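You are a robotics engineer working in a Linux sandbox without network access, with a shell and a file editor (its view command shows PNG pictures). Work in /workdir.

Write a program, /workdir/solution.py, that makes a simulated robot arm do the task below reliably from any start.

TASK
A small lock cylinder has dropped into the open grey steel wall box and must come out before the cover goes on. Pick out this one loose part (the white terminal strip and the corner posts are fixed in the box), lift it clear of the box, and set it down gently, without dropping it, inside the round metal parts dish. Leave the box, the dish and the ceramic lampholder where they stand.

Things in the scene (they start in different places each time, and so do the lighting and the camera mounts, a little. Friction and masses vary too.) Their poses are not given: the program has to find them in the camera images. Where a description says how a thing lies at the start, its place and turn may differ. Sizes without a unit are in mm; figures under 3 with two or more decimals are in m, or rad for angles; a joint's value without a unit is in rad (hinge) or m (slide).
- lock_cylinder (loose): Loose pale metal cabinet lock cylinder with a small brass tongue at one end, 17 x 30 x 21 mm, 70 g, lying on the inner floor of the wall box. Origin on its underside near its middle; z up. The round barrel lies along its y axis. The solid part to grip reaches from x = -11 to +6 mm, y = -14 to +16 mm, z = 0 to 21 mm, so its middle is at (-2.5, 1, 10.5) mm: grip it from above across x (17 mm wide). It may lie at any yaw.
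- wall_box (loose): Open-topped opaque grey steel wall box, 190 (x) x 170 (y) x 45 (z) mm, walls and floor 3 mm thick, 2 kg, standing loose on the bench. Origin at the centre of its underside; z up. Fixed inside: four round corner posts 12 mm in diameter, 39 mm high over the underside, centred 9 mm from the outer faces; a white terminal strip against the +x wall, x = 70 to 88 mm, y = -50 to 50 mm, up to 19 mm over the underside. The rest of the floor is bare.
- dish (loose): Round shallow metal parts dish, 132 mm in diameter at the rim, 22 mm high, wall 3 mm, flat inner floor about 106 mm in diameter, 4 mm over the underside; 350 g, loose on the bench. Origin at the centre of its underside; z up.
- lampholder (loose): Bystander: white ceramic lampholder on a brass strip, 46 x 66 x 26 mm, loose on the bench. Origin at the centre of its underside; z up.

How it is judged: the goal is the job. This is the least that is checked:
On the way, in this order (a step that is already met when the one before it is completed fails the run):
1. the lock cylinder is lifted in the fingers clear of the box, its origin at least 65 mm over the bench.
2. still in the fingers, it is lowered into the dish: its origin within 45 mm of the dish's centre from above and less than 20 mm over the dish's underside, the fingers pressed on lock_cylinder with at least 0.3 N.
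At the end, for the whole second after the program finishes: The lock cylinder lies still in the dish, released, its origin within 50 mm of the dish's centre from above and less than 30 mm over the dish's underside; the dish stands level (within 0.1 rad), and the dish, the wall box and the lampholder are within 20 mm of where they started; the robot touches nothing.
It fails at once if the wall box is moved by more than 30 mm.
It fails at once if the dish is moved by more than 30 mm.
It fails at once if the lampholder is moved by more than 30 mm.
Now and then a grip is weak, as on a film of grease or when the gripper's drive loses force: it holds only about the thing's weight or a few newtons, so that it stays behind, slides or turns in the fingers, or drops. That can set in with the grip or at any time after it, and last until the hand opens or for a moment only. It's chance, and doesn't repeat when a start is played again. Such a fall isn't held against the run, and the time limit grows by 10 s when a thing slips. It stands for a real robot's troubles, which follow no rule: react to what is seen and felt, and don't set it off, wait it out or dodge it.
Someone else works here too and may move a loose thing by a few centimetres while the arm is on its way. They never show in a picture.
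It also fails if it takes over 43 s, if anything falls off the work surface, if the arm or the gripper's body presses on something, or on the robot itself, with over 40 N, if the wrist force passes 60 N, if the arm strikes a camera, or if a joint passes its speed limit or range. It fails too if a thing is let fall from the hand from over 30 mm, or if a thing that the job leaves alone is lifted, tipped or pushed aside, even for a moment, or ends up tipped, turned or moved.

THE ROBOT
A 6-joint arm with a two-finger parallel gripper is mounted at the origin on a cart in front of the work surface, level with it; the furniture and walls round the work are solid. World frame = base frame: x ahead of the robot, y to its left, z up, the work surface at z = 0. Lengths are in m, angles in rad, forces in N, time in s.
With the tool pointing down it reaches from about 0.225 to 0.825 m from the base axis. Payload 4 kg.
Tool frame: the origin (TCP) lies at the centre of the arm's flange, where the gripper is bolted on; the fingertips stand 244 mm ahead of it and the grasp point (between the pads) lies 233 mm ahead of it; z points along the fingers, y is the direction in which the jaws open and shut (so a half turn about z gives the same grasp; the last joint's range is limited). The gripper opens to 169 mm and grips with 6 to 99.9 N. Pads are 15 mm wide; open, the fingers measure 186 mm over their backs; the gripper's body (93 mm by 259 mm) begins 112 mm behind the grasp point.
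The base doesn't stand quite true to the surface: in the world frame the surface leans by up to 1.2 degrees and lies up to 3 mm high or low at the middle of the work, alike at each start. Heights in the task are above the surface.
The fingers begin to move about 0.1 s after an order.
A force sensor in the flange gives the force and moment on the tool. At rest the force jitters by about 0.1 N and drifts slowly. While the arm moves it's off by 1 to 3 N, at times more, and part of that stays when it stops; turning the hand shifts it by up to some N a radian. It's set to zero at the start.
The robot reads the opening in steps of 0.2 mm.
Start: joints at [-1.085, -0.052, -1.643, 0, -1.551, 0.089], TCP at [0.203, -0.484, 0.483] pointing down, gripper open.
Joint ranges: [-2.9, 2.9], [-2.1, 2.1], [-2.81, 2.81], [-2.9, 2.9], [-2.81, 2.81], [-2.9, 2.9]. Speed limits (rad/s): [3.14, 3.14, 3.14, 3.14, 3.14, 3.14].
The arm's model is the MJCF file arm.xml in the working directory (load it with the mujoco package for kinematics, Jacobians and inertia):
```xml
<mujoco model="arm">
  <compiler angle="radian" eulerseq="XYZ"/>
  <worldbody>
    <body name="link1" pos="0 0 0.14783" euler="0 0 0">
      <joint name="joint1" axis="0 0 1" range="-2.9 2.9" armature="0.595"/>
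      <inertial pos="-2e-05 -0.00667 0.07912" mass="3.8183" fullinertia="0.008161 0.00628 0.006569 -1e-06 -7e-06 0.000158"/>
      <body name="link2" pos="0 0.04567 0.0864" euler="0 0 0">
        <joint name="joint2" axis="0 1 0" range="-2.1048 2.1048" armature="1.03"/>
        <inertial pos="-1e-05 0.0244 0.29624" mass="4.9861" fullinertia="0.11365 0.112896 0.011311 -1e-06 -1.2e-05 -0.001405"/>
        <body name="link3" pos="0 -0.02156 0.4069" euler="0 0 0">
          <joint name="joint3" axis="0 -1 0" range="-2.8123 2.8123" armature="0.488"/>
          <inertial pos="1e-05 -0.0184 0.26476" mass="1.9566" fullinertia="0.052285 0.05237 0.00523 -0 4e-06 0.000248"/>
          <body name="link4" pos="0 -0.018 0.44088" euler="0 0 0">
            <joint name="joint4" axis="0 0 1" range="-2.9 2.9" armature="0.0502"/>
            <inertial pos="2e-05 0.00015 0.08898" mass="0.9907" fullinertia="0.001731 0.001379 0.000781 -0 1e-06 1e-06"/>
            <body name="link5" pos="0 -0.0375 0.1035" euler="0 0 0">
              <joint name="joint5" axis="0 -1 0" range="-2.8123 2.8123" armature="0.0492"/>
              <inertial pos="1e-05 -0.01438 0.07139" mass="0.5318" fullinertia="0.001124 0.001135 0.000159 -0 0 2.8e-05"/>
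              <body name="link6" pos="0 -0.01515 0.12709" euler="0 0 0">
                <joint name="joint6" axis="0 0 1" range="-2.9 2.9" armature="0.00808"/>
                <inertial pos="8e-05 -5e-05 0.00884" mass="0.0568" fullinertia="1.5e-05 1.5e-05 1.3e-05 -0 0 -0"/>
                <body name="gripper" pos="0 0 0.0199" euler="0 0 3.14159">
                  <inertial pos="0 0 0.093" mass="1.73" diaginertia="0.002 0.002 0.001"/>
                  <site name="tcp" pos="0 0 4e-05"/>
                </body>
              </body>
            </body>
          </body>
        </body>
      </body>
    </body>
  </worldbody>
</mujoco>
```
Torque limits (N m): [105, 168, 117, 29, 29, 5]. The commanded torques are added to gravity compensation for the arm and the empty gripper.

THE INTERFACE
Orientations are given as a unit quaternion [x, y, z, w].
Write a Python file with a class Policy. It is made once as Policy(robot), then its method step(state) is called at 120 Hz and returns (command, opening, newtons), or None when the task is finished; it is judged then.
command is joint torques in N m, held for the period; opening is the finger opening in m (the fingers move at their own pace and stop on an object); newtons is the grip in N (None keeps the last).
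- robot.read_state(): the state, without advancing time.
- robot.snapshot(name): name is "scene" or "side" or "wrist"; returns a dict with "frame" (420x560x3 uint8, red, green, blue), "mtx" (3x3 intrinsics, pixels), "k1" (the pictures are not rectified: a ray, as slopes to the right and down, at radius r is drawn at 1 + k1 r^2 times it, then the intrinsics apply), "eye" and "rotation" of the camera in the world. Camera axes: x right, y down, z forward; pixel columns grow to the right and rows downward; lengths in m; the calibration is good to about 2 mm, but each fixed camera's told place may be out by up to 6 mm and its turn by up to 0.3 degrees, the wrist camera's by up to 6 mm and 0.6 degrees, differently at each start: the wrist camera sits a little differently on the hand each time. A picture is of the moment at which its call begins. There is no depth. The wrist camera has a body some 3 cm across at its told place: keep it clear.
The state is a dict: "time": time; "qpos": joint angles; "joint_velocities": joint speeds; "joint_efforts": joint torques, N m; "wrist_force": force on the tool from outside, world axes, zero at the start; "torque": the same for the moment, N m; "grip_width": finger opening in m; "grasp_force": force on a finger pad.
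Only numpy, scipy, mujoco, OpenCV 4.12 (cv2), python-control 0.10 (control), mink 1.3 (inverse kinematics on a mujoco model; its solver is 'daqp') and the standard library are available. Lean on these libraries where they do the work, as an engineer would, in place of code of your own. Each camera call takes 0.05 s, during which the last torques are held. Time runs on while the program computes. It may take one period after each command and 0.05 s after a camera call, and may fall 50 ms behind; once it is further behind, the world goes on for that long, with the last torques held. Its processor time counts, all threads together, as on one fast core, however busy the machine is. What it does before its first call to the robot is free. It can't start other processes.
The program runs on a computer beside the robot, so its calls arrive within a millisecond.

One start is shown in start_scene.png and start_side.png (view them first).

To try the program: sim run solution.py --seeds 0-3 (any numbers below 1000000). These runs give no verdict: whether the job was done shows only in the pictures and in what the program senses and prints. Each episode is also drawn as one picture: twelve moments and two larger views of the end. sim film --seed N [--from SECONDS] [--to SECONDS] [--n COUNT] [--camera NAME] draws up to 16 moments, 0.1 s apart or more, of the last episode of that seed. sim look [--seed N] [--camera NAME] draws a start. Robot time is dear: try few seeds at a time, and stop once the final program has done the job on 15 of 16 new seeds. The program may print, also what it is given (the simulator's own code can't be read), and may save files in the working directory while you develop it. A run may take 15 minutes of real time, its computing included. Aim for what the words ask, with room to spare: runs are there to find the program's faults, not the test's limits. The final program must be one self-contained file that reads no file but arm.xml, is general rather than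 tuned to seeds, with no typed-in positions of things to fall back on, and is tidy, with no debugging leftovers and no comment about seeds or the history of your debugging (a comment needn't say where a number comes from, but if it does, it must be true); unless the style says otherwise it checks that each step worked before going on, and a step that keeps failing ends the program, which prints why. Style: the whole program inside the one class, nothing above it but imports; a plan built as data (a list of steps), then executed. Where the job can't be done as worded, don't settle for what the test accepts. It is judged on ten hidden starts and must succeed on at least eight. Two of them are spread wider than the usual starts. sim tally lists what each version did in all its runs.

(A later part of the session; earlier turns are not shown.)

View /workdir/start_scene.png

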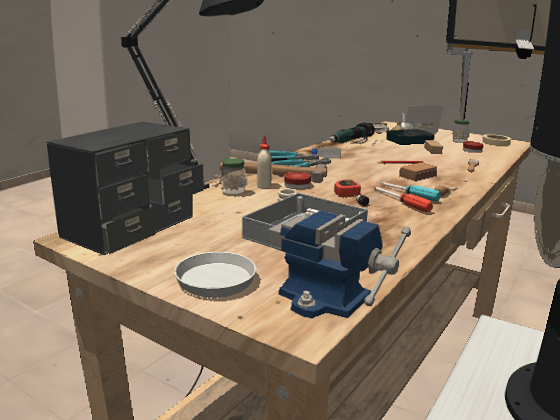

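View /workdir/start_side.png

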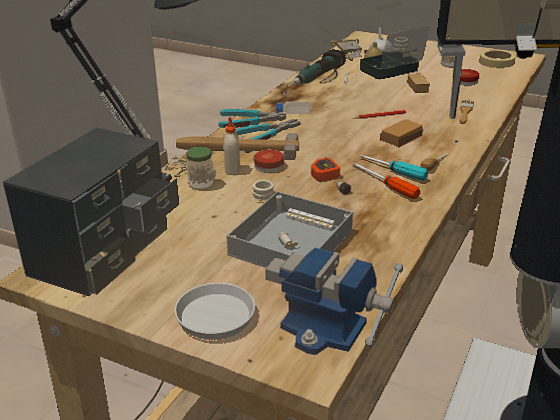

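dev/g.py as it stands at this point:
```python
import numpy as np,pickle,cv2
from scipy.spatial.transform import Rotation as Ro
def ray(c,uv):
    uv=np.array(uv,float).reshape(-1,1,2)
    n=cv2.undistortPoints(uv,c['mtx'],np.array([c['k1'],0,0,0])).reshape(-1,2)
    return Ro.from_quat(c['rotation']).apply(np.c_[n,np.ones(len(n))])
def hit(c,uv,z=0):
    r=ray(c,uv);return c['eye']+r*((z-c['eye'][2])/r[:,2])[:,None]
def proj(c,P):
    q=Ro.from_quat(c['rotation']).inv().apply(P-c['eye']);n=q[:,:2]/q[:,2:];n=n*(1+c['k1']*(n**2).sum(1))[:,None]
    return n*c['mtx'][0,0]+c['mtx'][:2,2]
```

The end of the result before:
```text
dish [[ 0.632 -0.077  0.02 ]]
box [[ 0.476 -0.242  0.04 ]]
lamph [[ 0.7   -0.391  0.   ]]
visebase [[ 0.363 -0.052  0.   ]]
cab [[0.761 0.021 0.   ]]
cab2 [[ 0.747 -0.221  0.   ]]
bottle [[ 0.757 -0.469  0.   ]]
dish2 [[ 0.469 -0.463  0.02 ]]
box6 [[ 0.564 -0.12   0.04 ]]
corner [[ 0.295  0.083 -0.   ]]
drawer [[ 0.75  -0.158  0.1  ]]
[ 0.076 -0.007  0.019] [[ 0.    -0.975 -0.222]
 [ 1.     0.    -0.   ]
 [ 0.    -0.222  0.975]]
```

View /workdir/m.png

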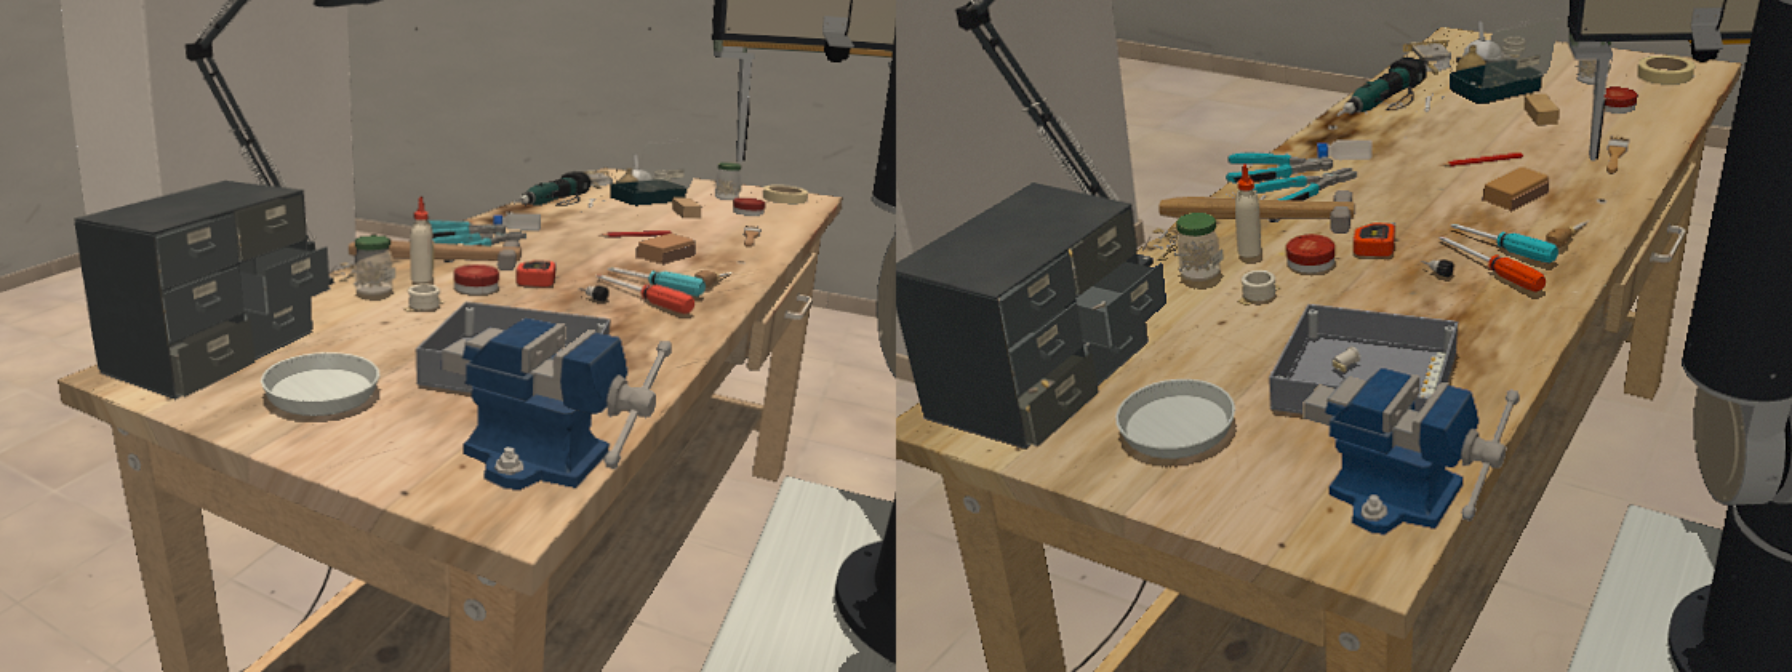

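```bash
cd /workdir/dev; cat > t.py <<'E'
from g import *
np.set_printoptions(precision=3,suppress=True)
o=pickle.load(open('p0.pkl','rb'))
def tri(a,b,s=1.6):
    A=np.zeros((3,3));B=np.zeros(3)
    a=np.array(a)/s;b=np.array(b)/s-[560,0]
    for c,uv in((o['scene'],a),(o['side'],b)):
        r=ray(c,uv)[0];r/=np.linalg.norm(r);M=np.eye(3)-np.outer(r,r);A+=M;B+=M@c['eye']
    return np.linalg.solve(A,B)
print('cab top near',tri((160,238),(1003,292)),'far',tri((303,190),(1133,211)))
print('bottle',tri((421,198),(1246,167)),'handle',tri((664,346),(1512,397)),'elbow',tri((198,50),(970,15)))
print('jaw',tri((568,325),(1418,376)),tri((524,342),(1385,412)),'drawer',tri((327,249),(1163,266)),tri((268,270),(1115,306)))
for z in (.3,.35,.4,.45,.5): print(hit(o['scene'],(215,1),z))
r=ray(o['scene'],(215,1))[0]
for t in (.8,1,1.2): print(o['scene']['eye']+t*r)
E
python t.py
cat > p1.py <<'E'
import numpy as np, mujoco, pickle, time
from scipy.spatial.transform import Rotation as Ro
class Policy:
    def __init__(s, robot):
        s.r=robot; s.m=mujoco.MjModel.from_xml_path('arm.xml'); s.m.opt.gravity[:]=0; s.d=mujoco.MjData(s.m); s.k=mujoco.MjData(s.m)
        s.g=None; s.I=np.zeros(6); s.open=.169; s.log=[]; s.pics=[]
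    def fk(s,q):
        s.k.qpos[:]=q; mujoco.mj_kinematics(s.m,s.k); mujoco.mj_comPos(s.m,s.k)
        R=s.k.site_xmat[0].reshape(3,3).copy(); return s.k.site_xpos[0].copy(),R
    def ik(s,p,yaw,q):
        Rd=Ro.from_euler('z',yaw).as_matrix()@np.diag([1,-1,-1.]); q=q.copy(); J=np.zeros((6,6))
        for i in range(20):
            x,R=s.fk(q); e=np.r_[p+[0,0,.233]-x,Ro.from_matrix(Rd@R.T).as_rotvec()]
            if np.abs(e).max()<1e-6: break
            mujoco.mj_jacSite(s.m,s.k,J[:3],J[3:],0); q+=np.linalg.solve(J,e)
        return q
    def move(s,p,yaw,T):
        p0,y0=s.p,s.yaw; p=np.array(p); t0=s.st['time']
        while True:
            u=min(1,(s.st['time']-t0)/T); f=lambda u:(lambda u:u**3*(10-15*u+6*u*u))(np.clip(u,0,1)); h=1/120
            Q=[s.ik(p0+(p-p0)*f(u+k*h/T),y0+(yaw-y0)*f(u+k*h/T),s.q) for k in(-1,0,1)]
            s.q=Q[1];s.qd=(Q[2]-Q[0])/2/h;s.qdd=(Q[2]-2*Q[1]+Q[0])/h/h
            yield
            if u>=1:break
        s.p,s.yaw=p,yaw;s.qd=s.qdd=np.zeros(6)
        for i in range(36): yield
    def snap(s):
        q=s.r.read_state()['qpos']; c=s.r.snapshot('wrist'); c['tcp']=s.fk(q); c['w']=s.st['grip_width']; s.pics.append(c); yield
    def run(s):
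        s.q=s.st['qpos'].copy(); x,R=s.fk(s.q); s.p=x+R[:,2]*.233; s.yaw=np.arctan2(R[1,0],R[0,0])
        s.pics+= [s.r.snapshot('scene'),s.r.snapshot('side')]
        yield from s.move([.50,-.25,.30],0,1.5); yield from s.snap()
        s.open=.05
        yield from s.move([.50,-.28,.16],0,1.2); yield from s.snap()
        yield from s.move([.50,-.28,.08],-1.5,1.5); yield from s.snap()
        s.open=0.0
        yield from s.move([.50,-.28,.08],0,1.5); yield from s.snap()
        pickle.dump((s.pics,s.log),open(f'dev/p1_{int(time.time()*10)%1000000}.pkl','wb'))
    def step(s, st):
        s.st=st
        if s.g is None: s.g=s.run()
        try: next(s.g)
        except StopIteration: return None
        d=s.d; d.qpos[:]=st['qpos']; d.qvel[:]=s.qd; mujoco.mj_forward(s.m,d); M=np.zeros((6,6)); mujoco.mj_fullM(s.m,M,d.qM) if hasattr(d,'qM') and False else None
        for i in range(6): mujoco.mj_mulM(s.m,d,M[i],np.eye(6)[i])
        e=s.q-st['qpos']; ed=s.qd-st['joint_velocities']; w=25
        s.I+=M@e*w*w*5/120
        tau=M@(s.qdd+w*w*e+1.6*w*ed)+d.qfrc_bias+s.I
        s.log.append(np.r_[st['time'],s.q,e,s.qd,tau,st['wrist_force'],st['grip_width'],st['grasp_force'],np.diag(M),st['joint_velocities']])
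        return tau,s.open,20
E
cd ..; sim run dev/p1.py --seeds 1; ls dev
```

```text
cab top near [ 0.78  -0.001  0.174] far [ 0.746 -0.194  0.193]
bottle [ 0.771 -0.496  0.126] handle [ 0.274 -0.141  0.1  ] elbow [ 1.008 -0.282  0.358]
jaw [ 0.368 -0.129  0.108] [ 0.367 -0.035  0.122] drawer [ 0.726 -0.211  0.117] [ 0.719 -0.099  0.121]
[[-1.642  2.751  0.3  ]]
[[-0.582  1.403  0.35 ]]
[[0.477 0.056 0.4  ]]
[[ 1.537 -1.291  0.45 ]]
[[ 2.596 -2.638  0.5  ]]
[ 0.62  -0.125  0.407]
[ 0.755 -0.297  0.413]
[ 0.89  -0.469  0.419]
seed 1: ran (8.47 s)
  peaks (forces smoothed over 0.04 s; joint_speed as a share of its limit): {'wrist_N': 3.93, 'joint_speed': 0.64}
seed 1 drawn, picture: /workdir/pics/film_2_1.png
1 run
g.py
p0.pkl
p0.py
p1.py
p1_174490.pkl
t.py
```

```bash
cd /workdir/dev; cat > v.py <<'E'
from g import *
import glob
np.set_printoptions(precision=3,suppress=True,linewidth=200)
P,L=pickle.load(open(sorted(glob.glob('p1_*'))[-1],'rb'));L=np.array(L)
I=[cv2.resize(c['frame'][:,:,::-1],None,fx=1.6,fy=1.6,interpolation=cv2.INTER_CUBIC) for c in P[2:]]
cv2.imwrite('../m.png',np.vstack([np.hstack(I[:2]),np.hstack(I[2:])]))
for l in L[::15]: print(l[0].round(2),l[7:13]*1e3,l[19:25],l[25:30])
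print(L[-1,30:36],L[-25:,19:25].std(0),L[-25:,7:13].std(0)*1e3,L[-25:,36:].std(0))
for c in P[2:]:
    p,R=c['tcp'];print(R.T@(c['eye']-p)*1e3,c['w'],c['mtx'][0],c['k1'])
E
python v.py
```

View /workdir/m.png

View /workdir/pics/film_2_1.png

```text
0.0 [ 2.557 -3.11  -3.323 -3.516  3.225  2.633] [ 2.523 -4.544 -1.246  0.046 -0.037  0.013] [0.    0.    0.    0.169 0.   ]
0.22 [  1.643  -2.726  -4.732  -4.417   0.62  -11.448] [ 4.206 -5.248 -4.694  0.14  -0.671 -0.138] [-0.336 -0.685  0.921  0.169  0.   ]
0.35 [  0.168  -0.826  -2.181  -4.369  -1.404 -21.151] [ 6.137 -5.016 -3.869  0.175 -0.687 -0.232] [-0.566 -0.408  0.595  0.169  0.   ]
0.48 [  0.71   -0.082  -0.72   -4.376  -1.029 -19.453] [ 5.928 -3.985 -3.549 -0.074 -0.644 -0.283] [-0.052  1.132  0.752  0.169  0.   ]
0.6 [  0.834   1.123   2.637  -4.144  -3.059 -14.637] [ 4.929 -2.435  3.176 -0.491 -0.584 -0.315] [1.669 2.008 0.476 0.169 0.   ]
0.72 [ 0.565  5.332  9.346 -1.324 -9.391 -9.77 ] [ 3.481  7.787  5.652 -0.574 -0.613 -0.332] [ 1.684  2.919 -1.496  0.169  0.   ]
0.85 [-1.143  4.778  5.969  0.126 -7.141 -4.908] [ 1.866  5.771  4.63  -0.646 -0.789 -0.329] [2.339 3.504 0.279 0.169 0.   ]
0.98 [ 0.261  2.025  2.425  0.73  -2.833  2.796] [ 0.881  4.669  4.17  -0.811 -0.732 -0.278] [4.39  6.12  0.788 0.169 0.   ]
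1.1 [ 0.176  0.76   0.947  0.705 -0.808  5.918] [-0.349  3.632  3.75  -0.96  -0.786 -0.229] [3.267 7.399 0.214 0.169 0.   ]
1.23 [-0.214  0.23   0.244  0.675  0.023 10.505] [-0.712  2.681  3.52  -1.    -0.791 -0.164] [3.055 8.275 1.077 0.169 0.   ]
1.35 [-0.271 -0.097 -0.142  0.69   0.485 13.933] [-0.155  2.643  3.384 -0.89  -0.743 -0.103] [3.253 7.785 0.697 0.169 0.   ]
1.48 [-0.315 -0.098 -0.177  0.737  0.547 13.826] [ 1.219  3.904  3.935 -0.66  -0.602 -0.065] [2.774 7.782 0.609 0.169 0.   ]
1.6 [ 0.355 -0.094 -0.143  0.756  0.532 13.825] [ 1.757  4.34   3.99  -0.541 -0.552 -0.018] [2.569 7.769 0.16  0.169 0.   ]
1.72 [-0.001 -0.138 -0.159  1.111  0.529 12.644] [ 1.281  4.164  4.041 -0.536 -0.515  0.023] [2.618 7.608 0.496 0.169 0.   ]
1.9 [-1.072 -0.122 -0.219  1.098  0.598 12.641] [ 0.877  4.457  3.222 -0.51  -0.478  0.068] [2.405 7.365 0.527 0.169 0.   ]
2.02 [-1.735 -1.812 -4.806  1.261  5.349 11.642] [-1.744  5.294 -5.692 -0.524 -0.185  0.1  ] [2.736 7.968 1.501 0.162 0.   ]
2.15 [-3.672 -3.284 -8.034  1.3   16.213  7.41 ] [-2.575  5.614 -6.227 -0.558  0.953  0.098] [2.453 9.142 1.611 0.133 0.   ]
2.28 [-0.573 -1.671 -3.77   1.365  9.04   1.345] [-1.657  5.553 -5.347 -0.387  0.791  0.076] [3.3   8.026 2.411 0.102 0.   ]
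2.4 [ 0.573 -0.53  -1.301  1.687  3.925 -8.713] [-2.178  5.327 -4.783 -0.382  0.784  0.003] [3.087 7.706 1.834 0.07  0.   ]
2.52 [ -1.965  -0.185  -0.404   1.651   1.494 -18.215] [-2.221  4.276 -3.862 -0.351  0.748 -0.098] [2.657 8.439 1.172 0.052 0.   ]
2.65 [  0.495   0.059  -0.075   1.675   0.286 -20.307] [-1.255  3.555 -3.355 -0.165  0.669 -0.144] [3.213 7.811 0.912 0.05  0.   ]
2.78 [  0.157   0.141   0.162   1.903  -0.331 -14.237] [-2.063  2.921 -2.748 -0.202  0.618 -0.152] [2.055 7.971 0.526 0.05  0.   ]
2.9 [-0.668  0.1    0.268  1.923 -0.735 -2.234] [-1.416  2.711 -2.752 -0.022  0.555 -0.118] [ 1.872  8.163 -0.251  0.05   0.   ]
3.02 [-0.397  0.105  0.297  1.91  -0.757  3.577] [-1.473  3.581 -3.472  0.103  0.575 -0.096] [3.045 7.67  1.375 0.05  0.   ]
3.15 [-0.307 -0.     0.237  1.894 -0.733  4.357] [-1.76   4.378 -3.989  0.177  0.541 -0.084] [3.094 8.155 1.427 0.05  0.   ]
3.28 [-0.289 -0.047  0.268  1.923 -0.736  4.39 ] [-1.819  3.969 -3.811  0.251  0.502 -0.068] [3.044 8.075 1.273 0.05  0.   ]
3.45 [-0.285 -0.032  0.236  1.899 -0.726  4.381] [-1.749  4.327 -3.892  0.367  0.467 -0.047] [2.662 8.418 1.337 0.05  0.   ]
3.58 [-0.255  0.017 -0.043  1.922  0.332 15.264] [-1.933  4.935 -4.553  0.462  0.635  0.138] [3.41  8.32  1.554 0.05  0.   ]
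3.7 [-0.294 -0.093 -0.067  1.934  0.996 39.347] [-1.769  5.083 -4.589  0.597  0.651  0.374] [2.806 7.524 0.096 0.05  0.   ]
3.82 [-0.256 -0.072 -0.02   1.927  0.658 47.592] [-1.834  4.937 -4.602  0.682  0.652  0.583] [3.323 6.699 0.247 0.05  0.   ]
3.95 [-0.003 -0.032 -0.104  0.764  0.382 49.895] [-1.578  5.426 -5.021  0.66   0.61   0.763] [ 1.702  5.563 -0.193  0.05   0.   ]
4.08 [ 0.148 -0.046 -0.083 -0.221  0.271 44.646] [-1.624  4.759 -4.166  0.615  0.7    0.881] [2.632 5.185 0.558 0.05  0.   ]
4.2 [ 0.113 -0.037 -0.059 -0.3    0.185 31.494] [-1.559  4.514 -4.09   0.611  0.671  0.911] [1.623 1.998 0.985 0.05  0.   ]
4.32 [ 0.109  0.03  -0.    -0.294 -0.03   8.834] [-1.528  4.007 -3.604  0.577  0.671  0.83 ] [0.388 1.407 0.729 0.05  0.   ]
4.45 [  0.107   0.047   0.055  -0.31   -0.192 -11.887] [-1.411  3.749 -3.494  0.559  0.631  0.671] [-0.253 -0.392  0.969  0.05   0.   ]
4.58 [  0.13    0.126   0.129  -0.303  -0.257 -30.704] [-1.353  4.165 -3.822  0.56   0.57   0.465] [-0.106 -0.375  1.77   0.05   0.   ]
4.7 [  0.117   0.099   0.139  -0.294  -0.353 -44.736] [-1.209  3.587 -3.353  0.533  0.596  0.248] [-1.738 -1.065  0.166  0.05   0.   ]
4.82 [  0.141   0.075   0.074  -0.275  -0.363 -48.581] [-1.145  4.247 -3.79   0.541  0.57   0.087] [-1.575 -0.294  1.207  0.05   0.   ]
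4.95 [  0.137   0.064   0.059  -0.294  -0.328 -45.642] [-1.15   4.568 -3.996  0.532  0.564 -0.052] [-1.54  -1.259  1.881  0.05   0.   ]
5.08 [  0.144   0.034   0.038  -0.3    -0.33  -41.234] [-1.086  4.722 -4.038  0.522  0.556 -0.15 ] [-2.052 -0.897  1.443  0.05   0.   ]
5.2 [  0.139   0.021   0.048  -0.305  -0.349 -23.276] [-1.012  4.681 -4.068  0.522  0.527 -0.149] [-1.503 -0.166  1.565  0.05   0.   ]
5.38 [ 0.12  -0.276  0.049 -0.295 -0.343 -3.843] [-0.878  3.645 -3.689  0.497  0.516 -0.137] [-1.877 -0.554  1.319  0.05   0.   ]
5.5 [  0.136  -0.281   0.06   -0.317  -0.334 -10.542] [-0.694  3.218 -3.439  0.488  0.515 -0.259] [-1.764 -1.07   1.057  0.034  0.   ]
5.62 [  0.132  -0.296   0.065  -0.27   -0.323 -24.673] [-0.693  2.82  -3.294  0.457  0.501 -0.442] [-2.155 -0.329  1.041  0.006  0.   ]
5.75 [  0.131  -0.272   0.097  -0.276  -0.341 -39.438] [-0.49   2.487 -3.197  0.448  0.486 -0.645] [0.118 0.394 0.866 0.    0.   ]
5.88 [  0.126  -0.293   0.063  -0.295  -0.34  -45.725] [-0.435  1.84  -2.908  0.42   0.475 -0.812] [0.471 1.271 0.959 0.    0.   ]
6.0 [  0.119  -0.307   0.065  -0.287  -0.296 -40.379] [-0.394  1.609 -2.883  0.406  0.457 -0.902] [0.8   0.891 1.131 0.    0.   ]
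6.12 [  0.143  -0.31    0.044  -0.288  -0.328 -24.792] [-0.247  1.316 -2.774  0.404  0.441 -0.893] [2.579 4.136 0.911 0.    0.   ]
6.25 [ 0.12  -0.3    0.042 -0.309 -0.342 -0.221] [-0.189  0.959 -2.68   0.39   0.414 -0.771] [2.694 5.85  1.308 0.    0.   ]
6.38 [ 0.14  -0.317  0.074 -0.286 -0.331 20.141] [-0.174  0.413 -2.459  0.381  0.411 -0.585] [2.077 6.526 0.714 0.    0.   ]
6.5 [ 0.122 -0.328  0.064 -0.294 -0.311 37.806] [-0.085  0.109 -2.242  0.373  0.414 -0.367] [3.198 6.83  1.015 0.    0.   ]
6.62 [ 0.12  -0.263  0.066 -0.296 -0.34  48.145] [-0.133 -0.302 -2.071  0.353  0.391 -0.165] [3.203 7.96  1.511 0.    0.   ]
6.75 [ 0.133 -0.31   0.069 -0.268 -0.319 46.629] [-0.074 -0.747 -1.944  0.346  0.373 -0.034] [2.546 8.323 1.173 0.    0.   ]
6.88 [ 0.13  -0.312  0.075 -0.262 -0.355 46.043] [ 0.141 -1.154 -1.806  0.358  0.362  0.123] [2.428 8.326 1.202 0.    0.   ]
7.0 [ 0.116 -0.29   0.06  -0.297 -0.333 33.852] [ 0.149 -1.411 -1.703  0.34   0.349  0.155] [3.537 8.043 1.5   0.    0.   ]
[1.952 3.148 1.914 0.153 0.156 0.009] [0.063 0.218 0.106 0.011 0.008 0.005] [0.011 0.013 0.01  0.015 0.015 8.526] [0.001 0.001 0.001 0.001 0.001 0.022]
[75.891 -7.154 18.868] 0.16891199999999998 [310.994   0.    278.548] -0.06085377148813789
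[75.888 -7.168 18.86 ] 0.050094 [310.994   0.    278.548] -0.06085377148813789
[75.891 -7.155 18.855] 0.050094 [310.994   0.    278.548] -0.06085377148813789
[75.891 -7.143 18.852] 0.000414 [310.994   0.    278.548] -0.06085377148813789
```

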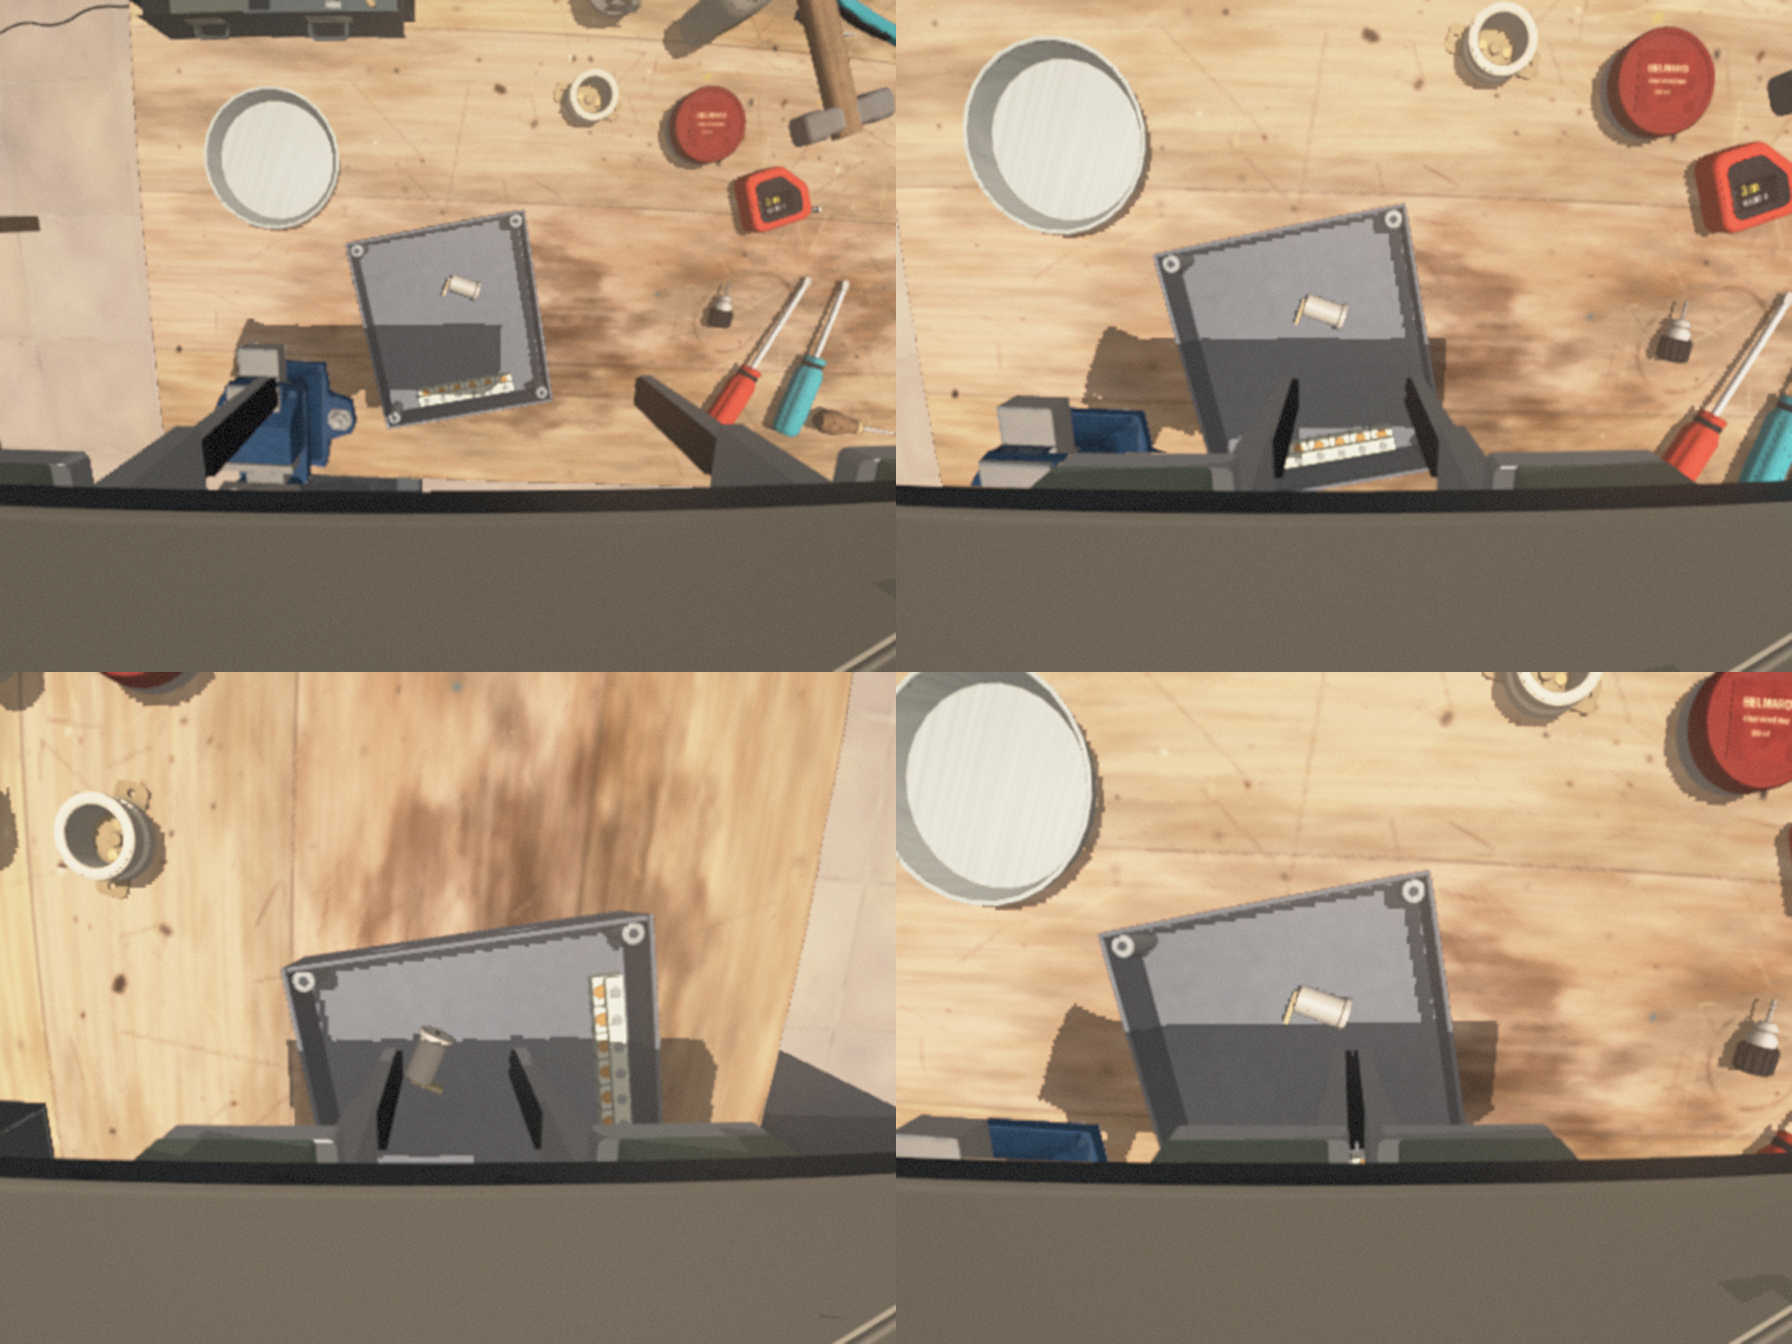

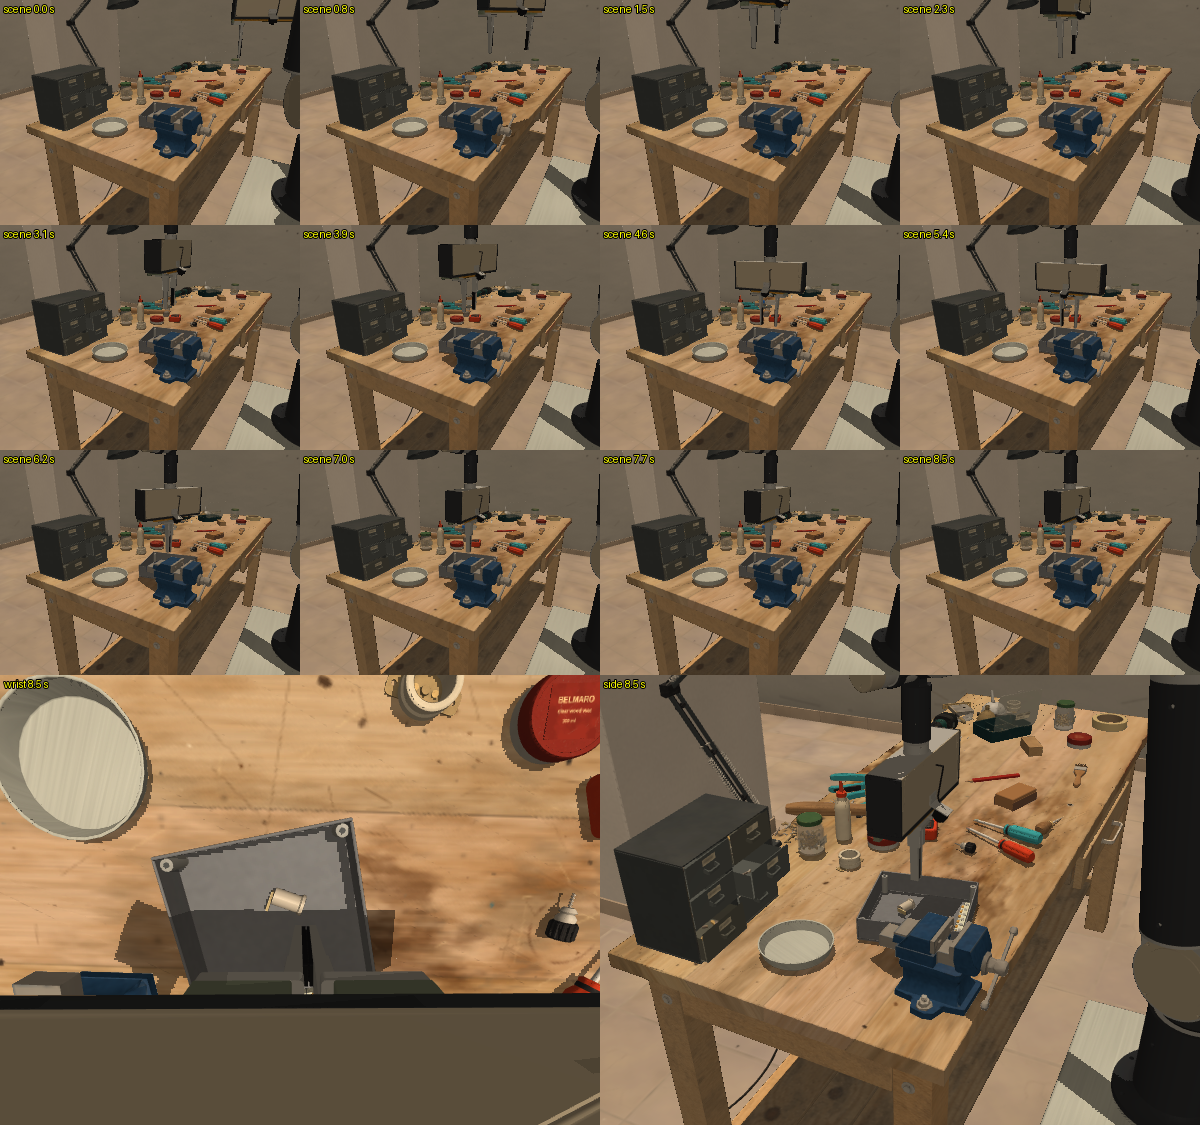

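```bash
cd /workdir/dev; cat > v2.py <<'E'
from g import *
import glob
P,L=pickle.load(open(sorted(glob.glob('p1_*'))[-1],'rb'))
rows=[]
for c,(u,v) in ((P[2],(288,180)),(P[4],(268,240)),(P[5],(265,215))):
    f=c['frame'].astype(np.float32)+4; g=cv2.GaussianBlur(f,(0,0),.7)
    ch=np.log(g[...,0]/g[...,2]);
    cr=lambda a:cv2.resize(a[v-35:v+35,u-45:u+45],None,fx=6,fy=6,interpolation=cv2.INTER_NEAREST)
    col=cv2.applyColorMap(np.clip((ch+.15)/.8*255,0,255).astype(np.uint8),cv2.COLORMAP_JET)
    rows.append(np.hstack([cr(c['frame'][:,:,::-1]),cr(col),cv2.resize(col,(560,420))]))
cv2.imwrite('../m.png',np.vstack(rows))
f=P[4]['frame'];print(f[240,235:290:2]); print(P[2]['frame'][100,170],P[2]['frame'][160,280],P[2]['frame'][100,300])
E
python v2.py; cd ..; for s in 2 3 4 5 6 7 8 9 10; do sim look --seed $s --camera wrist; done >/dev/null; python -c "
import cv2,numpy as np
I=[cv2.imread(f'pics/look_{i}.png') for i in range(9,18)]
cv2.imwrite('m2.png',np.vstack([np.hstack(I[k:k+3]) for k in (0,3,6)]))"
```

View /workdir/m.png

View /workdir/m2.png

```text
[[ 89  89  87]
 [ 99  97  94]
 [118 114 110]
 [117 112 108]
 [118 113 107]
 [ 97  94  89]
 [ 45  43  42]
 [ 37  35  34]
 [ 61  58  58]
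 [ 95  89  91]
 [ 95  93  92]
 [101  95  87]
 [126 118 106]
 [132 125 109]
 [138 128 115]
 [140 126 115]
 [141 129 118]
 [137 128 117]
 [135 126 113]
 [131 120 110]
 [125 117 107]
 [101  98  96]
 [ 91  90  90]
 [ 93  95  93]
 [ 89  88  88]
 [ 94  91  92]
 [ 96  93  92]
 [ 92  90  87]]
[223 219 204] [159 155 153] [225 194 154]
```

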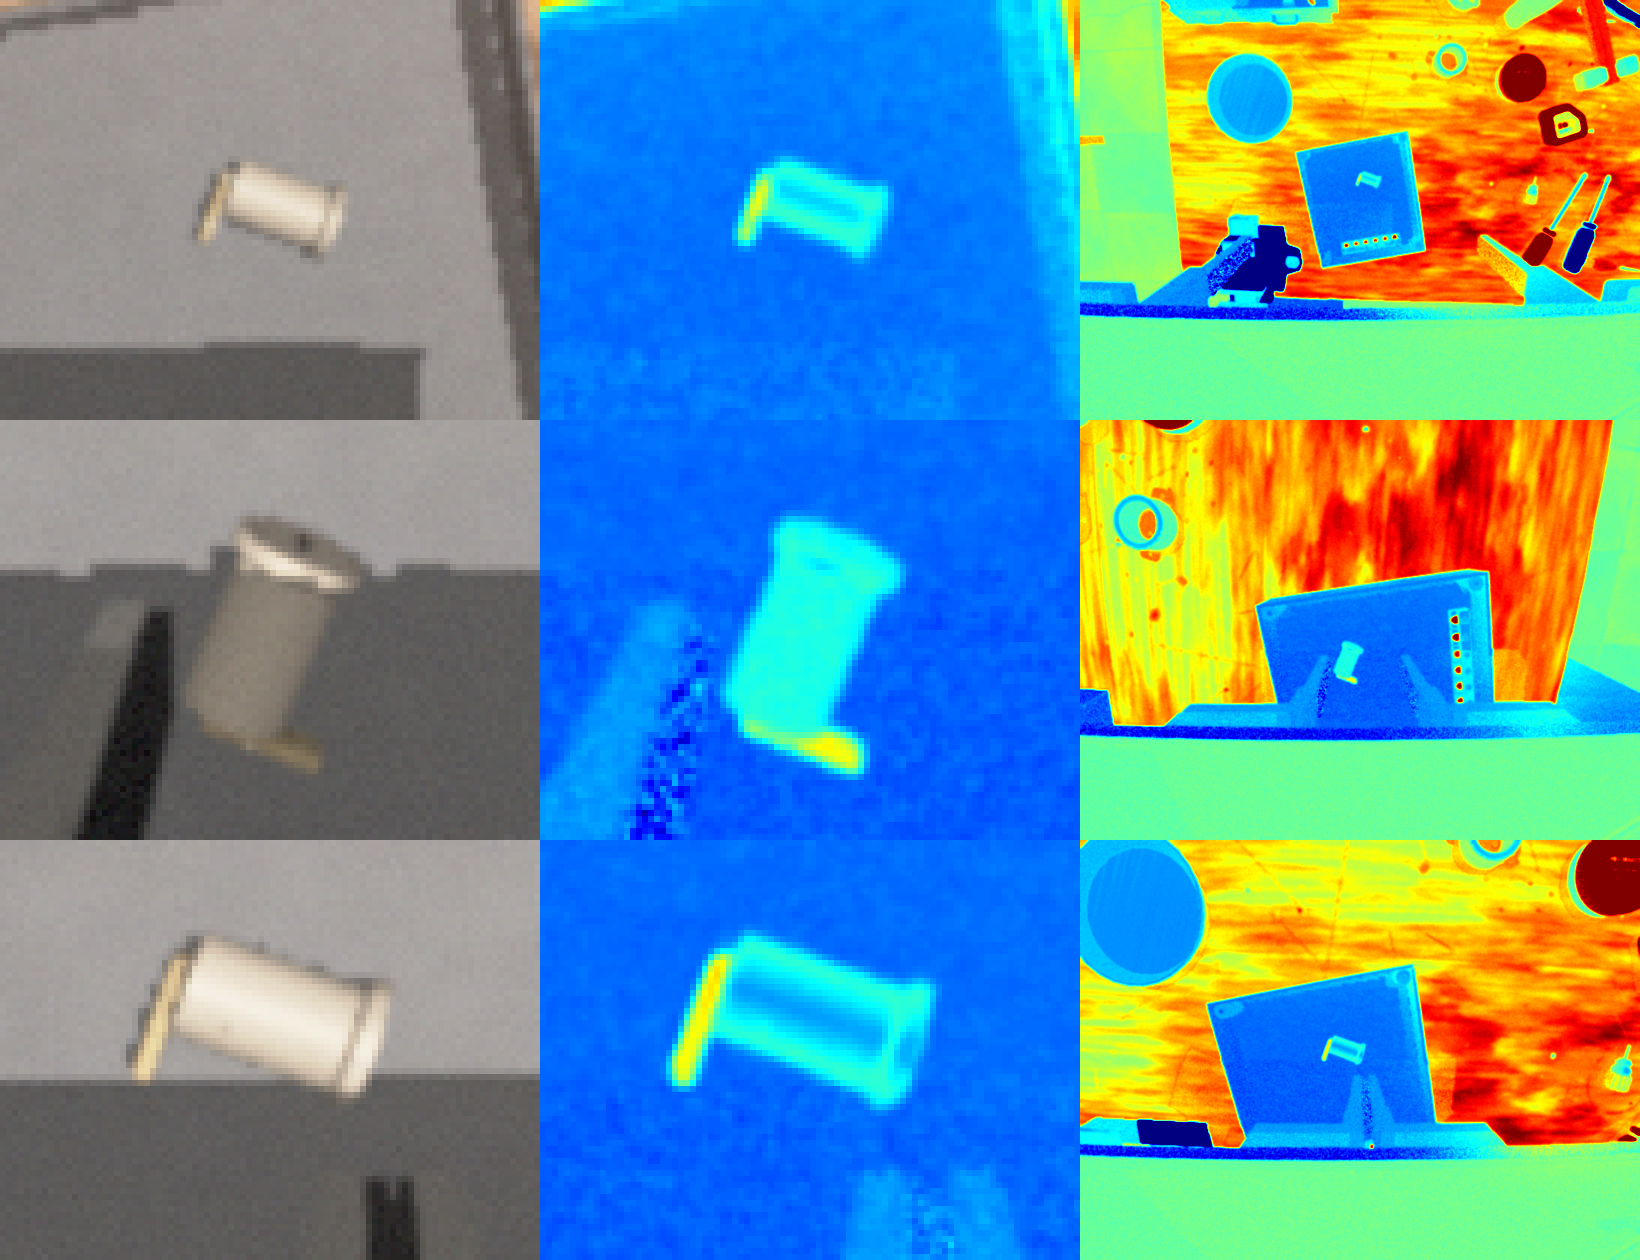

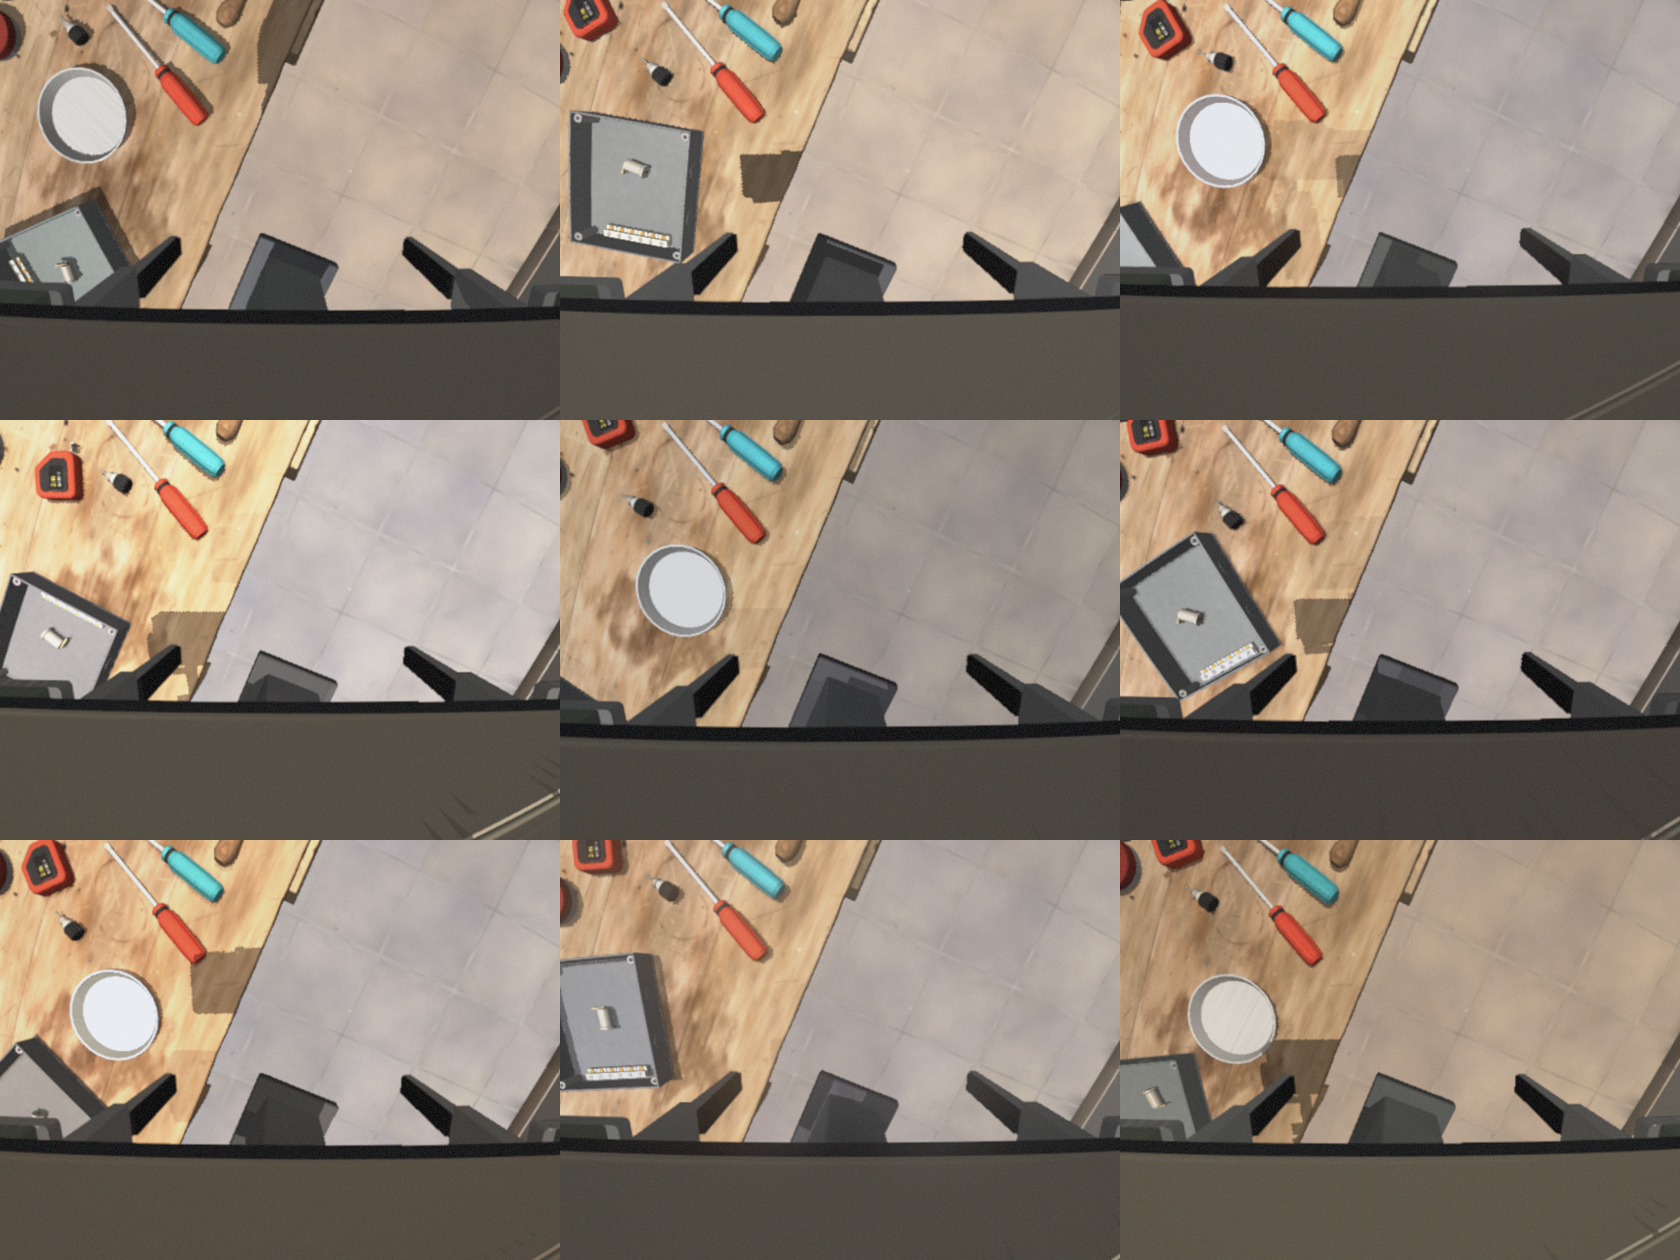

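```bash
cd /workdir/dev; cat > v3.py <<'E'
from g import *
import glob
from scipy.optimize import least_squares
np.set_printoptions(precision=2,suppress=True,linewidth=200)
P,L=pickle.load(open(sorted(glob.glob('p1_*'))[-1],'rb'));P=P[2:]
# planar texture matches between views -> camera mount + plane
orb=cv2.SIFT_create(contrastThreshold=0.01);K=[]
for c in P:
    f=c['frame'].astype(np.float32)+4;ch=cv2.GaussianBlur(np.log(f[...,0]/f[...,2]),(0,0),1)
    m=cv2.erode(((ch>.33)&(ch<.8)).astype(np.uint8),np.ones((13,13)));m[270:]=0
    K.append(orb.detectAndCompute(cv2.cvtColor(c['frame'],cv2.COLOR_RGB2GRAY),m))
M=[]
for i in range(4):
  for j in range(i):
    ms=[a for a,b in cv2.BFMatcher().knnMatch(K[i][1],K[j][1],k=2) if a.distance<.8*b.distance]
    if not ms: continue
    a=np.array([K[i][0][m.queryIdx].pt for m in ms])-.25;b=np.array([K[j][0][m.trainIdx].pt for m in ms])-.25
    ok=np.linalg.norm(hit(P[i],a)-hit(P[j],b),axis=1)<.015;print(i,j,ok.sum())
    if ok.sum():M.append((i,j,a[ok],b[ok]))
def cam(c,x):
    p,R=c['tcp'];d=dict(c);d['eye']=c['eye']+R@x[:3]/1e3;d['rotation']=(Ro.from_rotvec(R@x[3:6]/1e3)*Ro.from_quat(c['rotation'])).as_quat();return d
def H(c,uv,x):
    r=ray(c,uv);n=np.array([-x[7]/1e3,-x[8]/1e3,1]);p0=np.array([.55,-.25,x[6]/1e3]);return c['eye']+r*(((p0-c['eye'])@n)/(r@n))[:,None]
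def res(x): return np.concatenate([((H(cam(P[i],x),a,x)-H(cam(P[j],x),b,x))[:,:2]*1e3).ravel() for i,j,a,b in M]+[x[:3]/10,x[3:6]/20,x[6:7]/5])
s=least_squares(res,np.zeros(9),loss='soft_l1',f_scale=.5);print(s.x,np.median(abs(s.fun)))
T=[]
for c in (P[0],P[1]):
  d=cam(c,s.x);p,R=c['tcp']
  for sg in(-1,1):
    pts=np.array([[x,sg*(c['w']*500+y),z] for x,y,z in[(-7.5,0,244),(7.5,0,244),(7.5,8.5,244),(7.5,8.5,190),(7.5,0,190),(7.5,0,244),(7.5,0,190),(-7.5,0,190)]])/1e3
    uv=proj(d,p+pts@R.T);u,v=uv[1].round().astype(int)-[35,12]
    im=cv2.resize(np.clip(c['frame'][v:v+70,u:u+70,::-1]*1.5,0,255).astype(np.uint8),None,fx=10,fy=10,interpolation=cv2.INTER_CUBIC)
    cv2.polylines(im,[((uv-[u,v]+.5)*10).astype(np.int32)],True,(0,255,0));T.append(im)
cv2.imwrite('../m.png',np.vstack([np.hstack(T[:2]),np.hstack(T[2:])]))
E
python v3.py
```

View /workdir/m.png

```text
1 0 216
2 0 87
2 1 96
3 0 114
3 1 197
3 2 99
[  1.94   2.93   0.94  -1.69   2.34   3.13  -0.02   9.97 -11.47] 0.2345222151570736
```

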